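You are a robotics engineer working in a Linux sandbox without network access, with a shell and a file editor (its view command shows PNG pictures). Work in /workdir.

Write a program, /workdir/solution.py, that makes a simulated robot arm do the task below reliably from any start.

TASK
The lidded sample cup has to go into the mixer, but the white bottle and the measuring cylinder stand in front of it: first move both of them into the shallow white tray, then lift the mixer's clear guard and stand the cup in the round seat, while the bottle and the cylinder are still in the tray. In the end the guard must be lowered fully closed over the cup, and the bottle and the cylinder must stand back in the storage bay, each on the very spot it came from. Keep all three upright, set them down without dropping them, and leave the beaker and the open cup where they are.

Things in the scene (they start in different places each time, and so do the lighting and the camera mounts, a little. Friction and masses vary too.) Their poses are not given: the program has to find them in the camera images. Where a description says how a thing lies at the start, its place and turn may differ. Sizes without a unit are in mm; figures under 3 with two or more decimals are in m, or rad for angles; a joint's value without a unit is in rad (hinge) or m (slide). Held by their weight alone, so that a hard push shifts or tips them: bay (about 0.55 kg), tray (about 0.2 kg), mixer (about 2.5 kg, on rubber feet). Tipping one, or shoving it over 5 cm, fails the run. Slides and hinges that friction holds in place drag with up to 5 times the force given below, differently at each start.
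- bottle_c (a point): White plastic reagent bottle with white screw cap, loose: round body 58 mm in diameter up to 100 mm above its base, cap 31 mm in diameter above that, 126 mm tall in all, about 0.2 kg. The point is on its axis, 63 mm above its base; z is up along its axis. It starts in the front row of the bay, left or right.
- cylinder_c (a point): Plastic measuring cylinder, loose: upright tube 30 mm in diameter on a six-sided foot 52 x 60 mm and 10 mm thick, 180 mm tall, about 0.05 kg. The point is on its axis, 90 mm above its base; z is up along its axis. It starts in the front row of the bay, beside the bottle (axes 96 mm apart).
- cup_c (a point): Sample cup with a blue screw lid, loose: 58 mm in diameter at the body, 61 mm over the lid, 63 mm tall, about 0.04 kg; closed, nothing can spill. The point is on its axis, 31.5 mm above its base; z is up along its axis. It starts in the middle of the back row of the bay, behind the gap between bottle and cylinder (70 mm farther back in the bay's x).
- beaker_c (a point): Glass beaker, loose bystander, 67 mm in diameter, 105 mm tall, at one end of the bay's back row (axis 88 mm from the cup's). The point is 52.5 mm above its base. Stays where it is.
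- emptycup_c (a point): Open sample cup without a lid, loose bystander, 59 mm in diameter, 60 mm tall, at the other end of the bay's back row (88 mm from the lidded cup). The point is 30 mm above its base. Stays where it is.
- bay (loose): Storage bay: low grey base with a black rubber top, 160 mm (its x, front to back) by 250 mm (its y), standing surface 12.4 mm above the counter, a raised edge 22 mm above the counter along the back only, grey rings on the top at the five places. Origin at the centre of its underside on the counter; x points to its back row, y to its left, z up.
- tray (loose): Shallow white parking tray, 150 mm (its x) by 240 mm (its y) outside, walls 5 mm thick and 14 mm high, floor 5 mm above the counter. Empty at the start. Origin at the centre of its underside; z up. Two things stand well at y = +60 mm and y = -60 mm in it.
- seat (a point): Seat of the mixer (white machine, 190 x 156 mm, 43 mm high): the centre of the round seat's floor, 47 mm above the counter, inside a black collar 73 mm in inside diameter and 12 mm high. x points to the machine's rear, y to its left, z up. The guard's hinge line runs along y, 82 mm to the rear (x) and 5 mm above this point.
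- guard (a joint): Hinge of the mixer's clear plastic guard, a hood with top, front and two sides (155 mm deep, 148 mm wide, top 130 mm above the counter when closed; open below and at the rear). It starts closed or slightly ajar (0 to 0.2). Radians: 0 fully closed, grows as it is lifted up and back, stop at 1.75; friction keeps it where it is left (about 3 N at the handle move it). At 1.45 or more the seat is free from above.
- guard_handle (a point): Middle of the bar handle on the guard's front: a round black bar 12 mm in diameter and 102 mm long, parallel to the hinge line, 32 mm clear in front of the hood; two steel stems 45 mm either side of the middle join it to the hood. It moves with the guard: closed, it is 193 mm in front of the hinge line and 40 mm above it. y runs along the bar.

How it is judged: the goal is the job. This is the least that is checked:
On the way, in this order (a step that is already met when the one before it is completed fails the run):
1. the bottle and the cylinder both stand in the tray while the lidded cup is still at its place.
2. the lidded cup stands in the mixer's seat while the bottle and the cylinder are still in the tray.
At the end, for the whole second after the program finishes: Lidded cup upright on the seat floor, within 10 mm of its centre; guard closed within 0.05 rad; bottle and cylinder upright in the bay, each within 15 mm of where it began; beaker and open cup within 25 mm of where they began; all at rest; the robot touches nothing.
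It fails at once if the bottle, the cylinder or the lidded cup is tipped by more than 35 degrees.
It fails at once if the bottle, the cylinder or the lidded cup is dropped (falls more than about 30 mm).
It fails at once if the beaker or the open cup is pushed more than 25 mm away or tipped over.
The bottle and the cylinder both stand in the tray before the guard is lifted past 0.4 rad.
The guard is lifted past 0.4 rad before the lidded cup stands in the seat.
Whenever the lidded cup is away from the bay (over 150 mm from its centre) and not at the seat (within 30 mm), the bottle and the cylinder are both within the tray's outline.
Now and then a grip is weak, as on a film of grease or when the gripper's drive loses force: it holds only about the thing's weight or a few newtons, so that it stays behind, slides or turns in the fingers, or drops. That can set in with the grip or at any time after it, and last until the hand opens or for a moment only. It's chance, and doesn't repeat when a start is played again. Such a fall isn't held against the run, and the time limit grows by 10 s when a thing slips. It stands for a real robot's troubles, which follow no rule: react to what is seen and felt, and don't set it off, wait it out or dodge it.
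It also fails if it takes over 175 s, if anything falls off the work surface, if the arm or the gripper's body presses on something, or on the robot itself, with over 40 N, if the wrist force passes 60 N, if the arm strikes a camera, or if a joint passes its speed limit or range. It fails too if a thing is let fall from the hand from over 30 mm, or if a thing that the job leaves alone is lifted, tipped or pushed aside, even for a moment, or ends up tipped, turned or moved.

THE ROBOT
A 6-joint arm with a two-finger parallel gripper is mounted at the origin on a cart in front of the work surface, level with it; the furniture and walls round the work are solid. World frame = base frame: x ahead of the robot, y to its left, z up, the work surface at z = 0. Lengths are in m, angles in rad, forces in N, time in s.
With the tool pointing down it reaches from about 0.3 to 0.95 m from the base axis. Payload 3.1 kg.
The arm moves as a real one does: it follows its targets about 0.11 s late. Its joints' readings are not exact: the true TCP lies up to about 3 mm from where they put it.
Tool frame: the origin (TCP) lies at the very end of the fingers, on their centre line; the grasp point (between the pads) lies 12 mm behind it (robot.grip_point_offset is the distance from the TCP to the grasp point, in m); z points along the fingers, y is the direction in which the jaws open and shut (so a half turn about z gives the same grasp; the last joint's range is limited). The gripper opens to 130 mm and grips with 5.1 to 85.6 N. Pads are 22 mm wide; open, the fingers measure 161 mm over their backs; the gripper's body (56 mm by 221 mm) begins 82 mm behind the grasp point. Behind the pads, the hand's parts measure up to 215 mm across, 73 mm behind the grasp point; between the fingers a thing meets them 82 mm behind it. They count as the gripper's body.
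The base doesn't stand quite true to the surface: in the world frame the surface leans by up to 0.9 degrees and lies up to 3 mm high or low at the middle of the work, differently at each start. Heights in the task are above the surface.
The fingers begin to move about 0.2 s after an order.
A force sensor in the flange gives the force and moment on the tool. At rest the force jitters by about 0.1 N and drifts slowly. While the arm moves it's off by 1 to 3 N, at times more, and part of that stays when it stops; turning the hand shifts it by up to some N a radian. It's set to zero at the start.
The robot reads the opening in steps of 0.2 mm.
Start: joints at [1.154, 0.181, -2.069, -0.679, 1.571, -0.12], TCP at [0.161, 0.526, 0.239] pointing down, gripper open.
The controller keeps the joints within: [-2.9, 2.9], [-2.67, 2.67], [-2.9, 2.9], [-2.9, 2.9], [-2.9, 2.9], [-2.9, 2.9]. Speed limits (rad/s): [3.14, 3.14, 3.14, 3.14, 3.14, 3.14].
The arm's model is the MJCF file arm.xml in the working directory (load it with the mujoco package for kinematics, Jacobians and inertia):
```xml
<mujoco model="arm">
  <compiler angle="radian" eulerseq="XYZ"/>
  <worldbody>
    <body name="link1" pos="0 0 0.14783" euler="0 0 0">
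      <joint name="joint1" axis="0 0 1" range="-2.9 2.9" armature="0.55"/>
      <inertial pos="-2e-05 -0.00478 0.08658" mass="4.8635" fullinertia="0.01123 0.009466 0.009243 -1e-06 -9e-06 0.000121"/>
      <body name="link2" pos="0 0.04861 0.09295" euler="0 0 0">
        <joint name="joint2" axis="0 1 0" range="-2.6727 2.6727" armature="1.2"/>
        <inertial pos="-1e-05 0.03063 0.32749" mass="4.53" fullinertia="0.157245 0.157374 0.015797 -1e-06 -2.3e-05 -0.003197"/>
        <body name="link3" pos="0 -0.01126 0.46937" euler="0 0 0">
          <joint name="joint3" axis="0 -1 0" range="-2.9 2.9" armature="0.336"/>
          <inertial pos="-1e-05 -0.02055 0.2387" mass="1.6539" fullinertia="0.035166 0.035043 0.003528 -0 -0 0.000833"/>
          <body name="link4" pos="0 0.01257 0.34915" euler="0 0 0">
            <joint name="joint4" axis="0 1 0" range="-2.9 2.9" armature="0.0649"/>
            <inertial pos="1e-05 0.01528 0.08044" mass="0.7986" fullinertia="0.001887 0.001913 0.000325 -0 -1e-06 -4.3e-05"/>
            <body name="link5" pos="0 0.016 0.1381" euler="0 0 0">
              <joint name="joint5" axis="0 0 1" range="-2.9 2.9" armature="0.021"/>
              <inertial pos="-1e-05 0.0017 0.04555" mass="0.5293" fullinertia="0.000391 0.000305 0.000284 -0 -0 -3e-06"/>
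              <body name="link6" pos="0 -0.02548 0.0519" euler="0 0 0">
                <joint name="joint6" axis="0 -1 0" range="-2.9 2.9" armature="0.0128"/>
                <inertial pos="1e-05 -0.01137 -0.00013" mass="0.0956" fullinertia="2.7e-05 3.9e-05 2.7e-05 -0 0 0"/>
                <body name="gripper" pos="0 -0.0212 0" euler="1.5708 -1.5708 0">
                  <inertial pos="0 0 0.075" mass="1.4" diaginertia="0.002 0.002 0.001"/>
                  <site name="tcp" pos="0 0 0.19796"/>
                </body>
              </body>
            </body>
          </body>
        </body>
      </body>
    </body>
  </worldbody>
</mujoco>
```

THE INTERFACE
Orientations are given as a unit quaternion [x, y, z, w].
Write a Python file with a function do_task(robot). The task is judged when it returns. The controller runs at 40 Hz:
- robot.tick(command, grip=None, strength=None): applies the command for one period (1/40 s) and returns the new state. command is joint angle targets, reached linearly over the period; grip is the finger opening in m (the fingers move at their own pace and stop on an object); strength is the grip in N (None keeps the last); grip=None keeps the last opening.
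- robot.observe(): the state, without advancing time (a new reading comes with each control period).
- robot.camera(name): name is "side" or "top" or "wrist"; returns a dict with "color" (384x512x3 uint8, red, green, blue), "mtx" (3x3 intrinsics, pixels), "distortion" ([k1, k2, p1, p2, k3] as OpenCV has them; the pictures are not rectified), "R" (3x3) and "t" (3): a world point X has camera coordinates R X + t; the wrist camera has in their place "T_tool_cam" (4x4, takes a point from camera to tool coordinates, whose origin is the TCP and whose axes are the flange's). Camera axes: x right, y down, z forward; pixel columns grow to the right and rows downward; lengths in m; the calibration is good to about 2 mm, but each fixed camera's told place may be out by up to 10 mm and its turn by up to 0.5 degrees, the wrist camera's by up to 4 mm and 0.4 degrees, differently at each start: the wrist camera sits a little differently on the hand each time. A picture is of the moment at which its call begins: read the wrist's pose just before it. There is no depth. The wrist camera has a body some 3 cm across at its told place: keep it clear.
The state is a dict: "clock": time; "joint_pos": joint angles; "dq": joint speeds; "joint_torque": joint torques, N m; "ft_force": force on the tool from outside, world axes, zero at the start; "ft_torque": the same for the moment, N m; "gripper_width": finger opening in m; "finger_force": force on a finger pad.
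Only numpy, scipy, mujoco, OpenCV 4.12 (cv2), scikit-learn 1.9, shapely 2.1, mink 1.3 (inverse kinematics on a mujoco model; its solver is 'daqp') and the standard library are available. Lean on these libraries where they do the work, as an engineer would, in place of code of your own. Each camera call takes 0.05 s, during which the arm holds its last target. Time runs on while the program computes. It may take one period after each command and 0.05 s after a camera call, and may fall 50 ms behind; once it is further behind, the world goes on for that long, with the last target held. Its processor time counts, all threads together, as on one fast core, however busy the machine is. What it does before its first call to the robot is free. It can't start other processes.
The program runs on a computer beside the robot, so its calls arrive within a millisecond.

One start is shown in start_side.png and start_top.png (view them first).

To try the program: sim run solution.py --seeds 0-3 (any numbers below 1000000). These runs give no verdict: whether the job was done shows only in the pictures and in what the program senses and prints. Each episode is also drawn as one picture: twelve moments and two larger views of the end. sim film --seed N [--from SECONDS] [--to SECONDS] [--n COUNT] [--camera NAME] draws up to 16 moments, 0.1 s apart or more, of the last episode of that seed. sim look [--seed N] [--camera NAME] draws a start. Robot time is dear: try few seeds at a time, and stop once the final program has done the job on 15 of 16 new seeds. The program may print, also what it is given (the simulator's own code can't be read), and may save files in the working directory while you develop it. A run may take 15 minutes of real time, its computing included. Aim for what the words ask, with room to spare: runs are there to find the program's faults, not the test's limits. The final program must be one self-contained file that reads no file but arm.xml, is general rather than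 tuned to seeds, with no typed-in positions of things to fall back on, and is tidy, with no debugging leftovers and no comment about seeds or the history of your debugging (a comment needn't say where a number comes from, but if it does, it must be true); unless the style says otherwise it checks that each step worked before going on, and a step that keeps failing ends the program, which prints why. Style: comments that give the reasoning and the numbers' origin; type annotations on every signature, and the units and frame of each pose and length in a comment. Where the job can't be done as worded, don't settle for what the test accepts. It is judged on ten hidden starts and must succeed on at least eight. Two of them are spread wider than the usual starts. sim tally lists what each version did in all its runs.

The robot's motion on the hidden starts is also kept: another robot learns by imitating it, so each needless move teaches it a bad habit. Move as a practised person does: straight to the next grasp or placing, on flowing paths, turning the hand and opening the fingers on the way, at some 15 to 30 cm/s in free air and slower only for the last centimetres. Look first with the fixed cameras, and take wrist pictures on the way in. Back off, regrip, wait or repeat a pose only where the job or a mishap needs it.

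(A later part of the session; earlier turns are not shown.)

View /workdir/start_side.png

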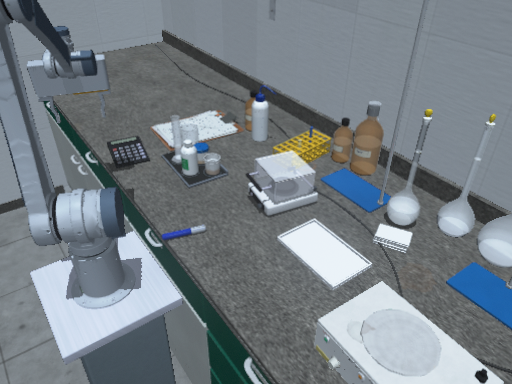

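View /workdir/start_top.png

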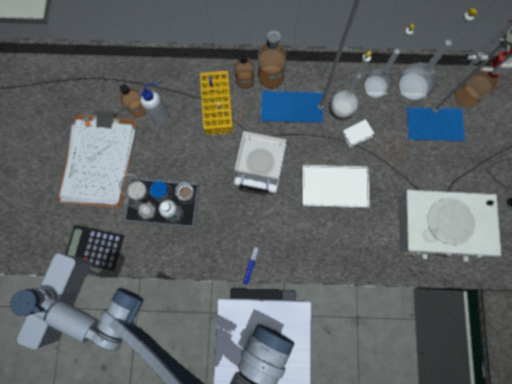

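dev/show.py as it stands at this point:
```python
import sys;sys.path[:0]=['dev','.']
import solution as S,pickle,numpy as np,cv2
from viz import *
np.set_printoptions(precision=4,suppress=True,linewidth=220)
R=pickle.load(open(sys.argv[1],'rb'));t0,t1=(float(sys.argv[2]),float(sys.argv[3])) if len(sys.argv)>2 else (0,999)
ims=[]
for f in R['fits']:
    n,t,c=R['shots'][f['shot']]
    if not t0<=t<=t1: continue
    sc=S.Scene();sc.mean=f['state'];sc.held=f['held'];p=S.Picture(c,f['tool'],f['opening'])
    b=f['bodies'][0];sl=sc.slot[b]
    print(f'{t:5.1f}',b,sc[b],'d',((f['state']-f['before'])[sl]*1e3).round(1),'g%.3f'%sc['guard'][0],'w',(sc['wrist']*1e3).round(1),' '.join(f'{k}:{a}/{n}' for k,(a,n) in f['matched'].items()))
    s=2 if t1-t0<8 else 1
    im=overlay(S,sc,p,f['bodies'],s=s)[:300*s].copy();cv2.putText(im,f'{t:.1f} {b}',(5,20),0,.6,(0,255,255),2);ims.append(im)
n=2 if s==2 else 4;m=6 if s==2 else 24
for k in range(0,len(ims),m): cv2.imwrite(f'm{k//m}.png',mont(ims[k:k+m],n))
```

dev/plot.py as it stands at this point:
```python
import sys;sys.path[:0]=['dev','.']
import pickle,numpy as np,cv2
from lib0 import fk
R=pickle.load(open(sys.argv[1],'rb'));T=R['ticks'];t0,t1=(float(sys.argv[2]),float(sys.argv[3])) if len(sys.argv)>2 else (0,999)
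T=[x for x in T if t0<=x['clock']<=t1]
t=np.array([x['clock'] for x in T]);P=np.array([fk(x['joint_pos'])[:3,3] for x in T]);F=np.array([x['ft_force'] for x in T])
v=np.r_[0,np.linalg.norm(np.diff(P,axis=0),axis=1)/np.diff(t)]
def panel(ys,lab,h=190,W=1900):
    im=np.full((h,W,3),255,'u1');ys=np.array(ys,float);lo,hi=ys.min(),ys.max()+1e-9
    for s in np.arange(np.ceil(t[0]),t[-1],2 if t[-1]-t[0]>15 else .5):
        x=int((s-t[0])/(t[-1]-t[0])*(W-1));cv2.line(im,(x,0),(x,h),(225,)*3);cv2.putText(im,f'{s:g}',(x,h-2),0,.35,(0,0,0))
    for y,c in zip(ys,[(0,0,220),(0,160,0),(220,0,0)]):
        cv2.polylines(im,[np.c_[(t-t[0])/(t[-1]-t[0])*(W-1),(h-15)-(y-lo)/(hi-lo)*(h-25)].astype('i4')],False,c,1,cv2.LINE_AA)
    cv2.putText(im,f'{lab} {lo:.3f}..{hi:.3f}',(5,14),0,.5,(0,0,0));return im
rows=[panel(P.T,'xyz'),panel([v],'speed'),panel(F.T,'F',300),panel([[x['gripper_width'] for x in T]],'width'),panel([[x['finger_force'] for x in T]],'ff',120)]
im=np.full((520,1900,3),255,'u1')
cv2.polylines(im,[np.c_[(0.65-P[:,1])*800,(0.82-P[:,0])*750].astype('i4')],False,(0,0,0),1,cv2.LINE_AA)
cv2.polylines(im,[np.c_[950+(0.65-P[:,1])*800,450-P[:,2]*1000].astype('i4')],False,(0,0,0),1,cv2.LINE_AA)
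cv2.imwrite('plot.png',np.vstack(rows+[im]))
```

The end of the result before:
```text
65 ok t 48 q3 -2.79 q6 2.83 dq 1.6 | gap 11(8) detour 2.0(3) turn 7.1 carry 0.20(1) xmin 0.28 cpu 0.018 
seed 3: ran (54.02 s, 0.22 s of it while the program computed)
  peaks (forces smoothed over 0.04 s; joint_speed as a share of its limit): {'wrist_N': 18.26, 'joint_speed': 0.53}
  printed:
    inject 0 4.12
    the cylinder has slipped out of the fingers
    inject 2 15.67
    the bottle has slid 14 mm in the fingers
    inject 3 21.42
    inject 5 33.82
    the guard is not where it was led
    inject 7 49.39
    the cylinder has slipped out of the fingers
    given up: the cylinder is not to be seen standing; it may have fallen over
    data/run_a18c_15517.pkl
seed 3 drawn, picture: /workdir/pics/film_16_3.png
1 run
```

```bash
cd /workdir; f=data/run_a18c_15517.pkl; python dev/show.py $f | awk '$1!=p{print} {p=$1}' | cut -c1-170; python dev/plot.py $f; python - <<E
import pickle,cv2,numpy as np
S=pickle.load(open('$f','rb'))['shots'];ims=[]
for n,t,c in S[3:]:
    im=c['color'][:300,:,::-1].copy();cv2.putText(im,f'{t:.1f}',(5,20),0,.6,(0,255,255),2);ims.append(cv2.resize(im,None,fx=.75,fy=.75,interpolation=cv2.INTER_AREA))
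while len(ims)%5: ims.append(0*ims[0])
cv2.imwrite('m1.png',np.vstack([np.hstack(ims[i:i+5]) for i in range(0,len(ims),5)]))
E
```

View /workdir/m1.png

View /workdir/plot.png

```text
  1.2 bay [0.4311 0.3267 0.0291 0.    ] d [ 2.9  7.9 -5.7  0.1] g0.029 w [-0.4 -1.5 -0.3 -0.2  0.4  0.7] rubber:20/20 lid:47/47 flank:8/13 rim:28/28
  1.5 bay [0.4326 0.3272 0.0353 0.    ] d [ 1.5  0.5  6.2 -0. ] g0.017 w [ 0.3  0.8  1.1 -0.1  0.3  0.8] rubber:23/23 lid:44/44 flank:14/24 cap:14/26 rim:63/64
  2.6 cylinder [-0.0004  0.      0.1557] d [-0.3  0.   0.2] g0.017 w [ 0.5  0.5  1.3 -1.   0.2 -0.5] rim:60/60
  5.6 cylinder [ 0.2939  0.0718 -0.0034] d [22.9 12.  -3.4] g0.017 w [ 0.4  0.3  1.2 -1.   0.3 -0.5] rim:17/64
  6.3 bay [0.4312 0.3271 0.0308 0.0002] d [-0.3 -0.7 -4.3  0. ] g0.017 w [ 0.   1.1 -2.7 -1.2  0.1 -0.5] rubber:10/16 flank:33/37 cap:18/18
  7.2 cylinder [-0.0021  0.      0.1559] d [-1.9  0.   0.6] g0.018 w [-1.2  2.  -1.6 -1.3 -1.3 -1.7] rim:61/64
  8.6 tray [ 0.4774 -0.3038 -0.1347  0.0001] d [ 2.6 -4.5  2.2  0.1] g0.017 w [-1.3  1.8 -1.5 -1.3 -1.3 -1.6] tray:14/16
  9.6 tray [ 0.4755 -0.3006 -0.1295 -0.0002] d [-0.9 -0.9  6.3 -0.2] g0.013 w [-3.2  0.3 -1.6 -1.  -1.5 -1.4] tray:31/33
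  9.9 cylinder [-0.0022 -0.      0.1561] d [-0.  -0.   0.2] g0.013 w [-3.7  0.  -1.8 -1.  -1.8 -1.6] rim:60/64
 11.2 tray [ 0.4747 -0.3002 -0.1256 -0.001 ] d [-0.8  0.8  1.4 -0.2] g0.014 w [ 0.1 -4.1 -3.1 -0.4 -1.2 -1.7] tray:37/37 rim:46/51
 14.0 bay [ 0.4299  0.3285  0.0336 -0.0002] d [ 0.  -0.3  2.9 -0.1] g0.011 w [-0.4 -4.1 -0.3 -0.3 -1.2 -1.7] rubber:23/23 lid:64/64 flank:29/64 cap:46/64
 14.8 bottle [0.0004 0.0001 0.1062] d [-0.6  0.1  0.5] g0.011 w [-0.5 -4.5 -0.3 -0.2 -1.4 -2.2] cap:60/64
 17.7 bottle [0.0004 0.0001 0.1061] d [-0. -0. -0.] g0.011 w [-0.5 -4.5 -0.3 -0.2 -1.5 -2.2] cap:18/64
 19.0 tray [ 0.4756 -0.2998 -0.1311 -0.0008] d [ 0.3  0.2 -1.2  0.2] g0.012 w [ 0.2 -4.3  1.  -0.2 -1.3 -2.3] tray:29/31 flank:29/57 cap:60/64
 20.5 tray [ 0.4756 -0.2998 -0.1311 -0.0008] d [0. 0. 0. 0.] g0.012 w [ 0.2 -4.3  1.  -0.2 -1.3 -2.3] 
 23.9 mixer [ 0.5388 -0.0147  0.0115  0.0019] d [ 0.2 -1.2 -2.2  0. ] g1.617 w [ 0.4 -4.7  2.3 -0.1 -1.3 -2.2] seat:64/64 hood:23/23 bar:44/47
 26.0 bay [ 0.4304  0.3286  0.0321 -0.0001] d [ 0.4 -0.2  0.5  0. ] g1.618 w [ 0.3 -4.   2.7 -0.2 -1.2 -2.1] rubber:16/16 lid:56/56
 26.9 cup [0.0003 0.0002 0.0388] d [0.  0.2 0.3] g1.618 w [ 0.2 -4.1  2.7 -0.3 -1.2 -2.2] lid:35/39
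 29.5 cup [0.0003 0.0002 0.0394] d [-0.1  0.   0.5] g1.618 w [ 0.2 -4.2  2.6 -0.2 -1.3 -2.5] lid:35/39
 30.9 tray [ 0.4759 -0.3013 -0.1336 -0.0009] d [ 0.  -0.3 -1.1  0.1] g1.618 w [-0.4 -1.9  4.1 -0.5 -0.2 -1.9] tray:8/12 flank:2/9
 32.9 mixer [ 0.5402 -0.0158  0.0111  0.0024] d [-0.  -0.1  0.   0.2] g1.618 w [-0.3 -1.7  3.6 -0.6 -0.4 -2.1] seat:45/47 hood:24/25 bar:44/44 lid:62/64
 36.9 tray [ 0.476  -0.301  -0.1325 -0.0006] d [0. 0. 0. 0.] g0.000 w [-0.3 -1.7  3.6 -0.6 -0.4 -2.1] 
 37.7 guard [-0.0262] d [-26.2] g-0.026 w [-0.  -2.3  4.1 -0.5 -0.2 -1.9] hood:19/24 bar:59/62
 39.0 tray [ 0.4759 -0.3011 -0.1335 -0.0006] d [ 0.1  0.  -0.4  0. ] g-0.025 w [-0.  -2.4  4.2 -0.5 -0.2 -1.9] tray:32/32 flank:30/57 cap:59/64
 39.8 bottle [-0.0008  0.0001  0.1054] d [ 0.5  0.1 -0. ] g-0.025 w [ 0.1 -2.3  4.2 -0.5 -0.1 -1.9] cap:63/64
 42.6 bottle [-0.0008  0.0001  0.1058] d [ 0.  -0.   0.4] g-0.026 w [ 0.  -2.4  4.2 -0.5 -0.1 -2. ] cap:64/64
 43.9 bay [0.4307 0.3274 0.0319 0.0004] d [-0.   0.   0.7 -0. ] g-0.024 w [ 0.1 -2.8  4.5 -0.4 -0.  -1.8] rubber:14/14 flank:35/51 cap:52/64
 46.7 tray [ 0.4758 -0.3013 -0.1333 -0.0006] d [-0.  -0.1  0.4 -0.1] g-0.024 w [ 0.3 -2.4  4.8 -0.5  0.  -1.8] tray:53/56 rim:61/64
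 47.6 cylinder [-0.0003  0.0002  0.1556] d [0.2 0.2 0.1] g-0.024 w [ 0.3 -2.4  4.9 -0.5  0.  -1.8] rim:57/60
 51.6 cylinder [ 0.2689  0.0541 -0.0006] d [  2.3 -18.1  -0.6] g-0.024 w [ 0.3 -2.4  4.9 -0.5  0.  -1.8] rim:22/64
 52.0 cylinder [0.2699 0.0555 0.0005] d [  3.3 -16.7   0.5] g-0.024 w [ 0.3 -2.4  4.9 -0.5  0.  -1.8] rim:22/64
 52.3 cylinder [ 0.2686  0.0533 -0.0003] d [  2.  -19.   -0.3] g-0.024 w [ 0.3 -2.4  4.9 -0.5  0.  -1.8] rim:25/64
```

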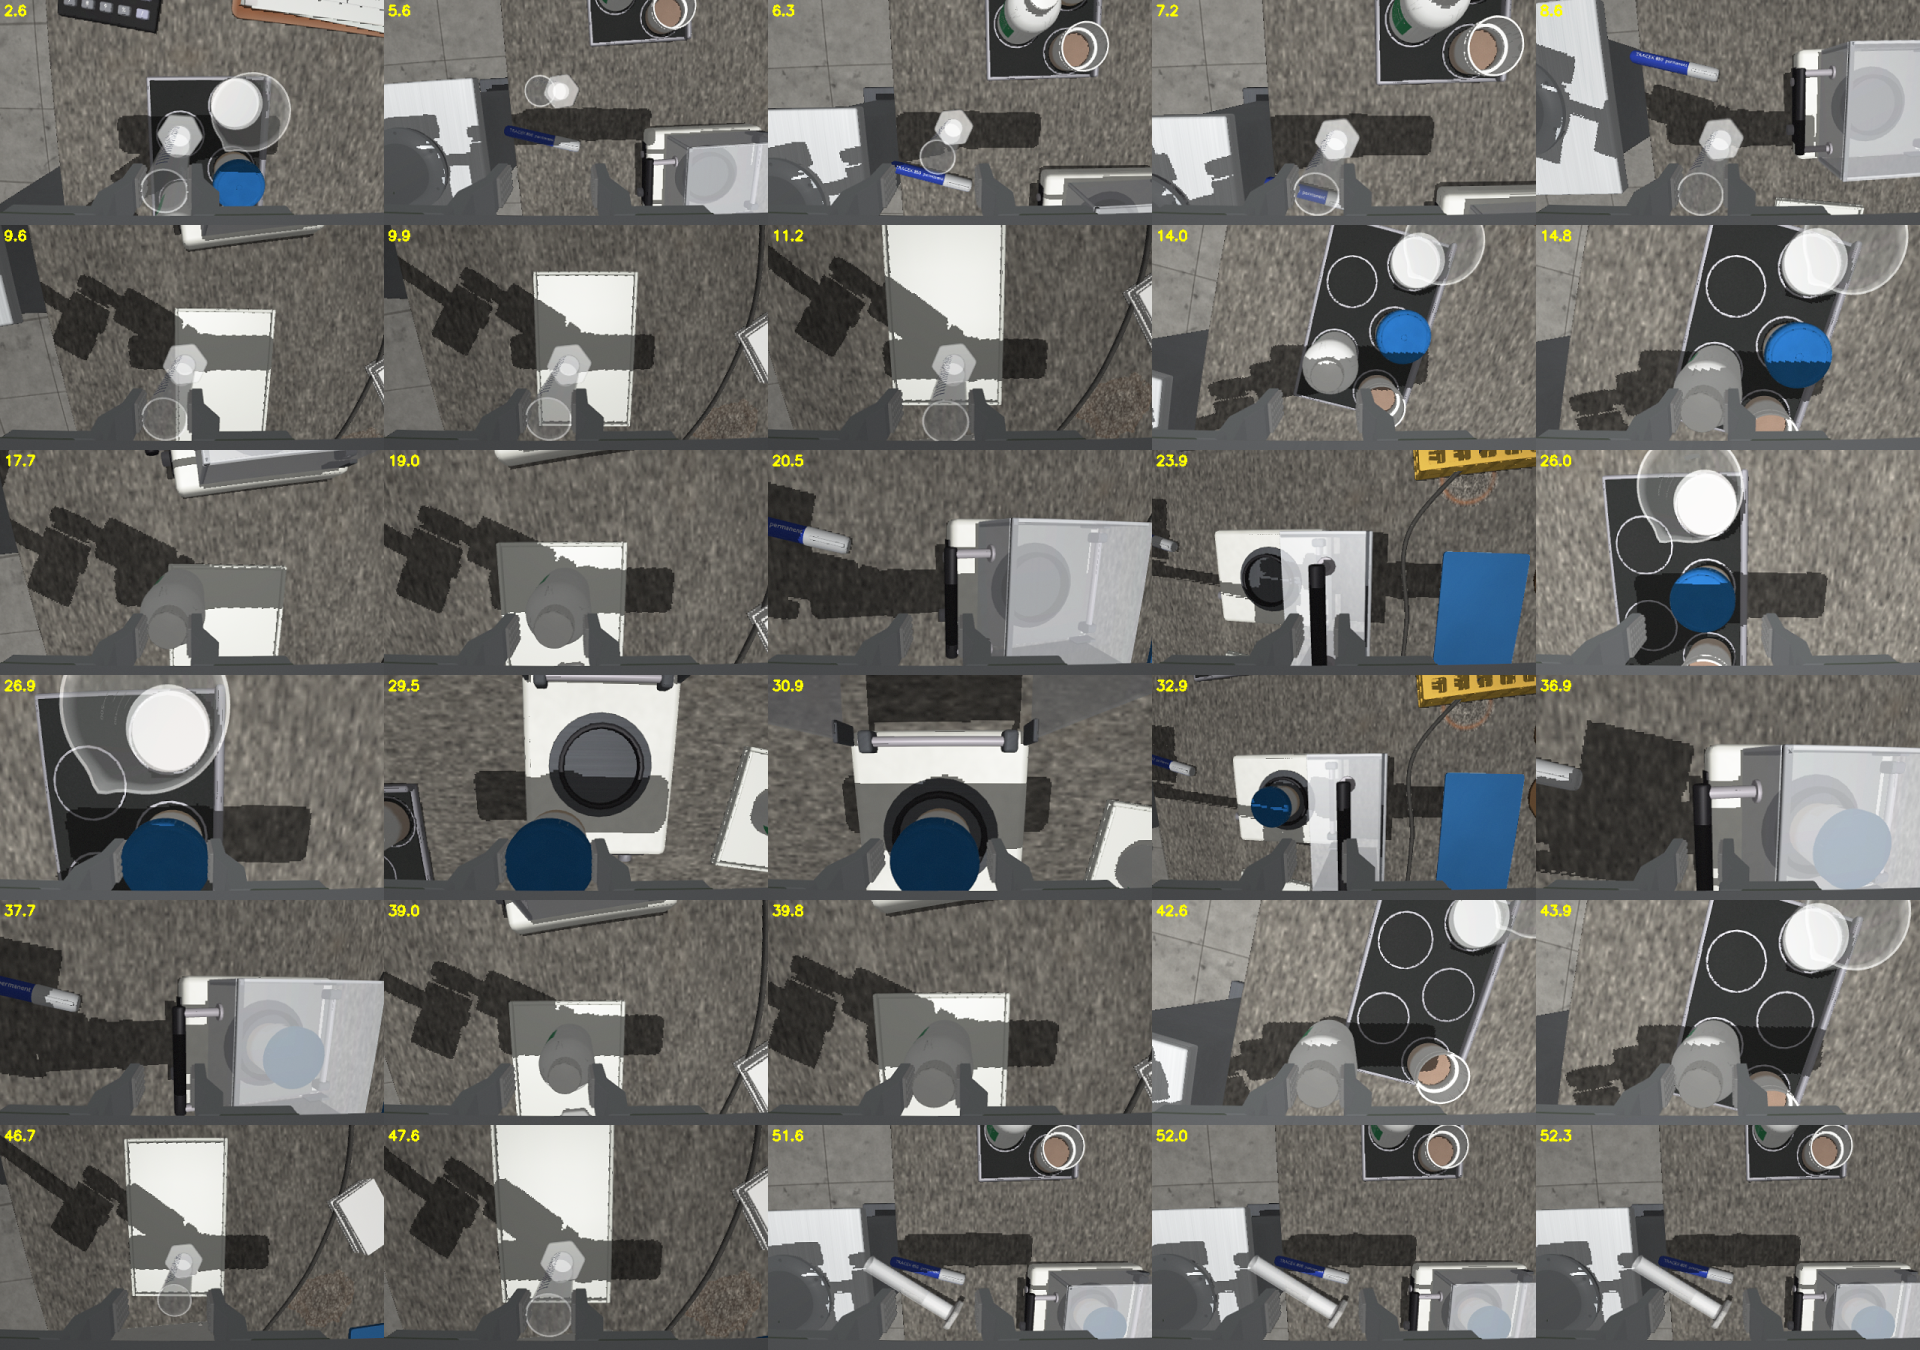

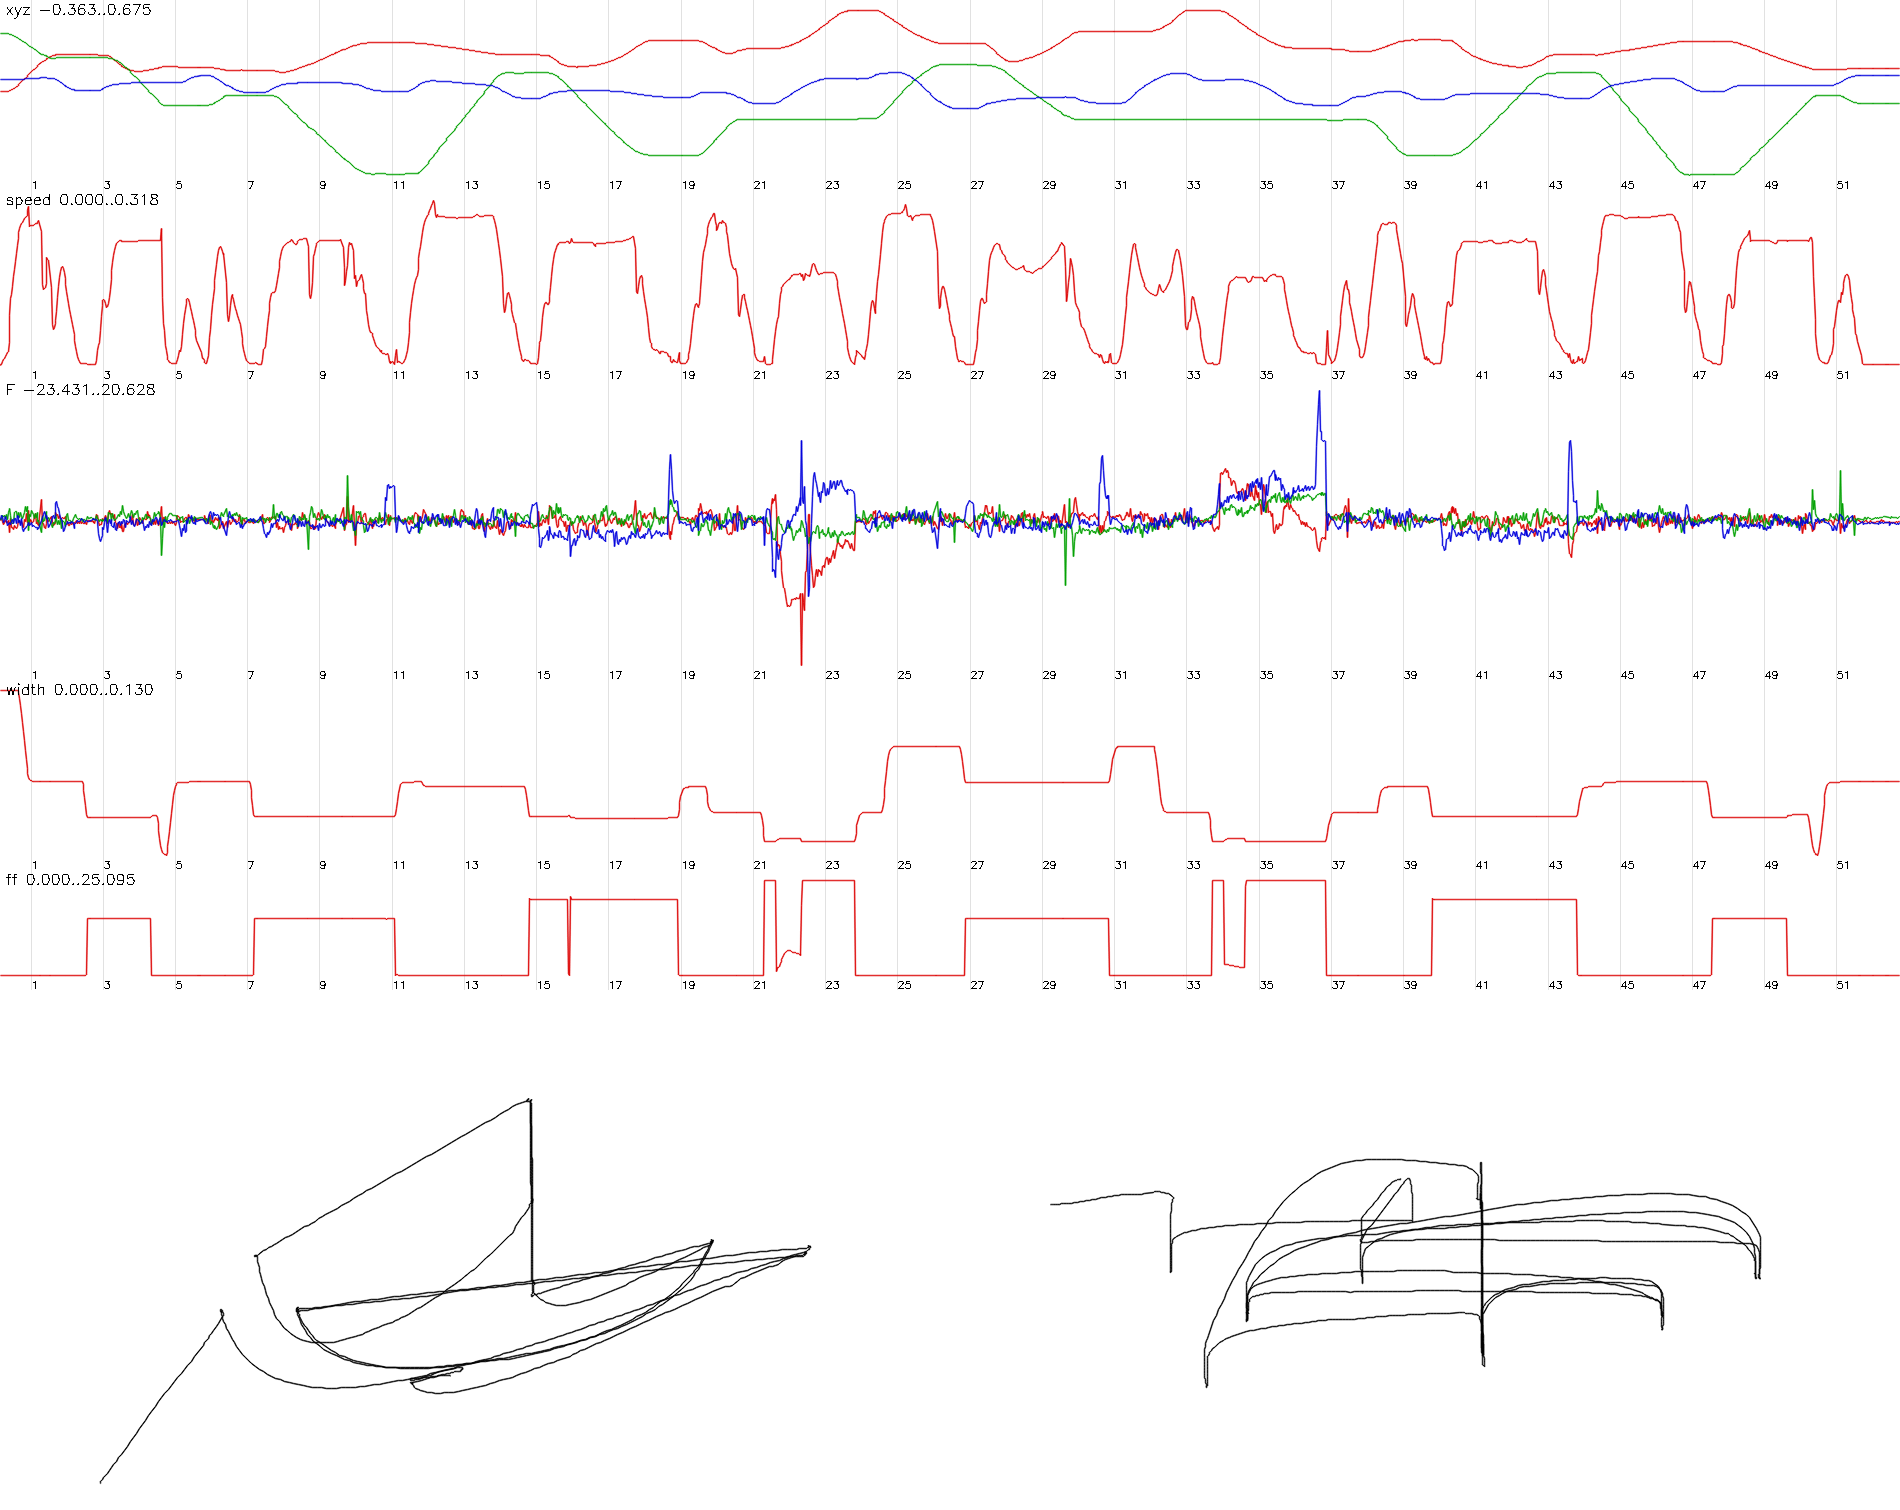

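```bash
cd /workdir; f=data/run_a18c_15517.pkl; python dev/show.py $f | grep -E "mixer|guard" | cut -c1-190; python dev/show.py $f 36 38 >/dev/null
```

View /workdir/m0.png

```text
  0.0 mixer [ 0.5341 -0.0217  0.0163  0.0001] d [ 6.1 -1.7 16.3  0.1] g0.027 w [0. 0. 0. 0. 0. 0.] seat:50/64 hood:44/46 bar:50/64
  6.3 mixer [ 0.5424 -0.0144  0.0179  0.0002] d [6.  0.9 1.7 0.1] g0.013 w [-0.2  0.7 -2.6 -1.2  0.1 -0.4] seat:20/24
  8.6 mixer [ 0.5396 -0.0145  0.0183  0.0005] d [ 2.9 -0.   2.1  0.4] g0.013 w [-3.8  0.6 -1.6 -1.1 -1.6 -1.3] seat:58/64 hood:16/19 bar:44/64
  9.6 mixer [ 0.5396 -0.0145  0.0183  0.0005] d [0. 0. 0. 0.] g0.013 w [-3.8  0.6 -1.6 -1.1 -1.6 -1.3] 
  9.9 mixer [ 0.5394 -0.0136  0.018   0.0012] d [0. 0. 0. 0.] g0.014 w [-1.5 -0.9 -2.2 -0.8 -1.3 -1.6] 
 17.7 mixer [ 0.5387 -0.0134  0.0144  0.0016] d [0. 0. 0. 0.] g0.011 w [-0.3 -4.4  0.6 -0.2 -1.5 -2.3] 
 19.0 mixer [ 0.5389 -0.0135  0.0139  0.0017] d [0. 0. 0. 0.] g0.012 w [ 0.2 -4.3  1.  -0.2 -1.3 -2.3] 
 20.5 mixer [ 0.5385 -0.0136  0.0138  0.0019] d [-0.4 -0.1 -0.2  0.2] g0.013 w [ 0.4 -4.7  1.2 -0.1 -1.3 -2.2] seat:60/64 hood:24/25 bar:51/52
 23.9 mixer [ 0.5388 -0.0147  0.0115  0.0019] d [ 0.2 -1.2 -2.2  0. ] g1.617 w [ 0.4 -4.7  2.3 -0.1 -1.3 -2.2] seat:64/64 hood:23/23 bar:44/47
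 29.5 mixer [ 0.5403 -0.0158  0.0111  0.0018] d [ 1.4 -0.9 -0.3 -0.1] g1.618 w [-0.2 -1.8  3.4 -0.6 -0.4 -2. ] seat:62/62
 30.9 mixer [ 0.5402 -0.0157  0.0111  0.0021] d [-0.1  0.  -0.   0.4] g1.617 w [-0.4 -2.2  3.4 -0.5 -0.5 -2.1] seat:34/37 lid:37/46
 32.9 mixer [ 0.5402 -0.0158  0.0111  0.0024] d [-0.  -0.1  0.   0.2] g1.618 w [-0.3 -1.7  3.6 -0.6 -0.4 -2.1] seat:45/47 hood:24/25 bar:44/44 lid:62/64
 36.9 mixer [ 0.5389 -0.015   0.0112  0.0023] d [-1.3  0.8  0.1 -0. ] g-0.022 w [ 0.  -2.2  4.  -0.5 -0.2 -1.9] seat:38/47 hood:8/10 bar:17/35
 37.7 guard [-0.0262] d [-26.2] g-0.026 w [-0.  -2.3  4.1 -0.5 -0.2 -1.9] hood:19/24 bar:59/62
 37.7 guard [-0.026] d [-26.] g-0.026 w [-0.  -2.3  4.1 -0.5 -0.2 -1.9] hood:17/23 bar:59/62
 37.7 guard [-0.026] d [-26.] g-0.026 w [-0.  -2.3  4.1 -0.5 -0.2 -1.9] hood:17/23 bar:59/62
 37.7 guard [-0.026] d [-26.] g-0.026 w [-0.  -2.3  4.1 -0.5 -0.2 -1.9] hood:17/23 bar:59/62
 37.7 guard [-0.0241] d [-151.9] g-0.024 w [-0.  -2.3  4.1 -0.5 -0.2 -1.9] hood:16/22 bar:42/45
 37.7 guard [0.304] d [26.2] g0.304 w [ 0.  -2.2  4.  -0.5 -0.2 -1.9] hood:10/10 bar:18/35
 37.7 guard [0.321] d [-106.7] g0.321 w [ 0.  -2.2  4.  -0.5 -0.2 -1.9] hood:7/8 bar:1/35
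 39.0 mixer [ 0.539  -0.0149  0.0102  0.0023] d [0. 0. 0. 0.] g-0.025 w [-0.  -2.4  4.2 -0.5 -0.2 -1.9]
```

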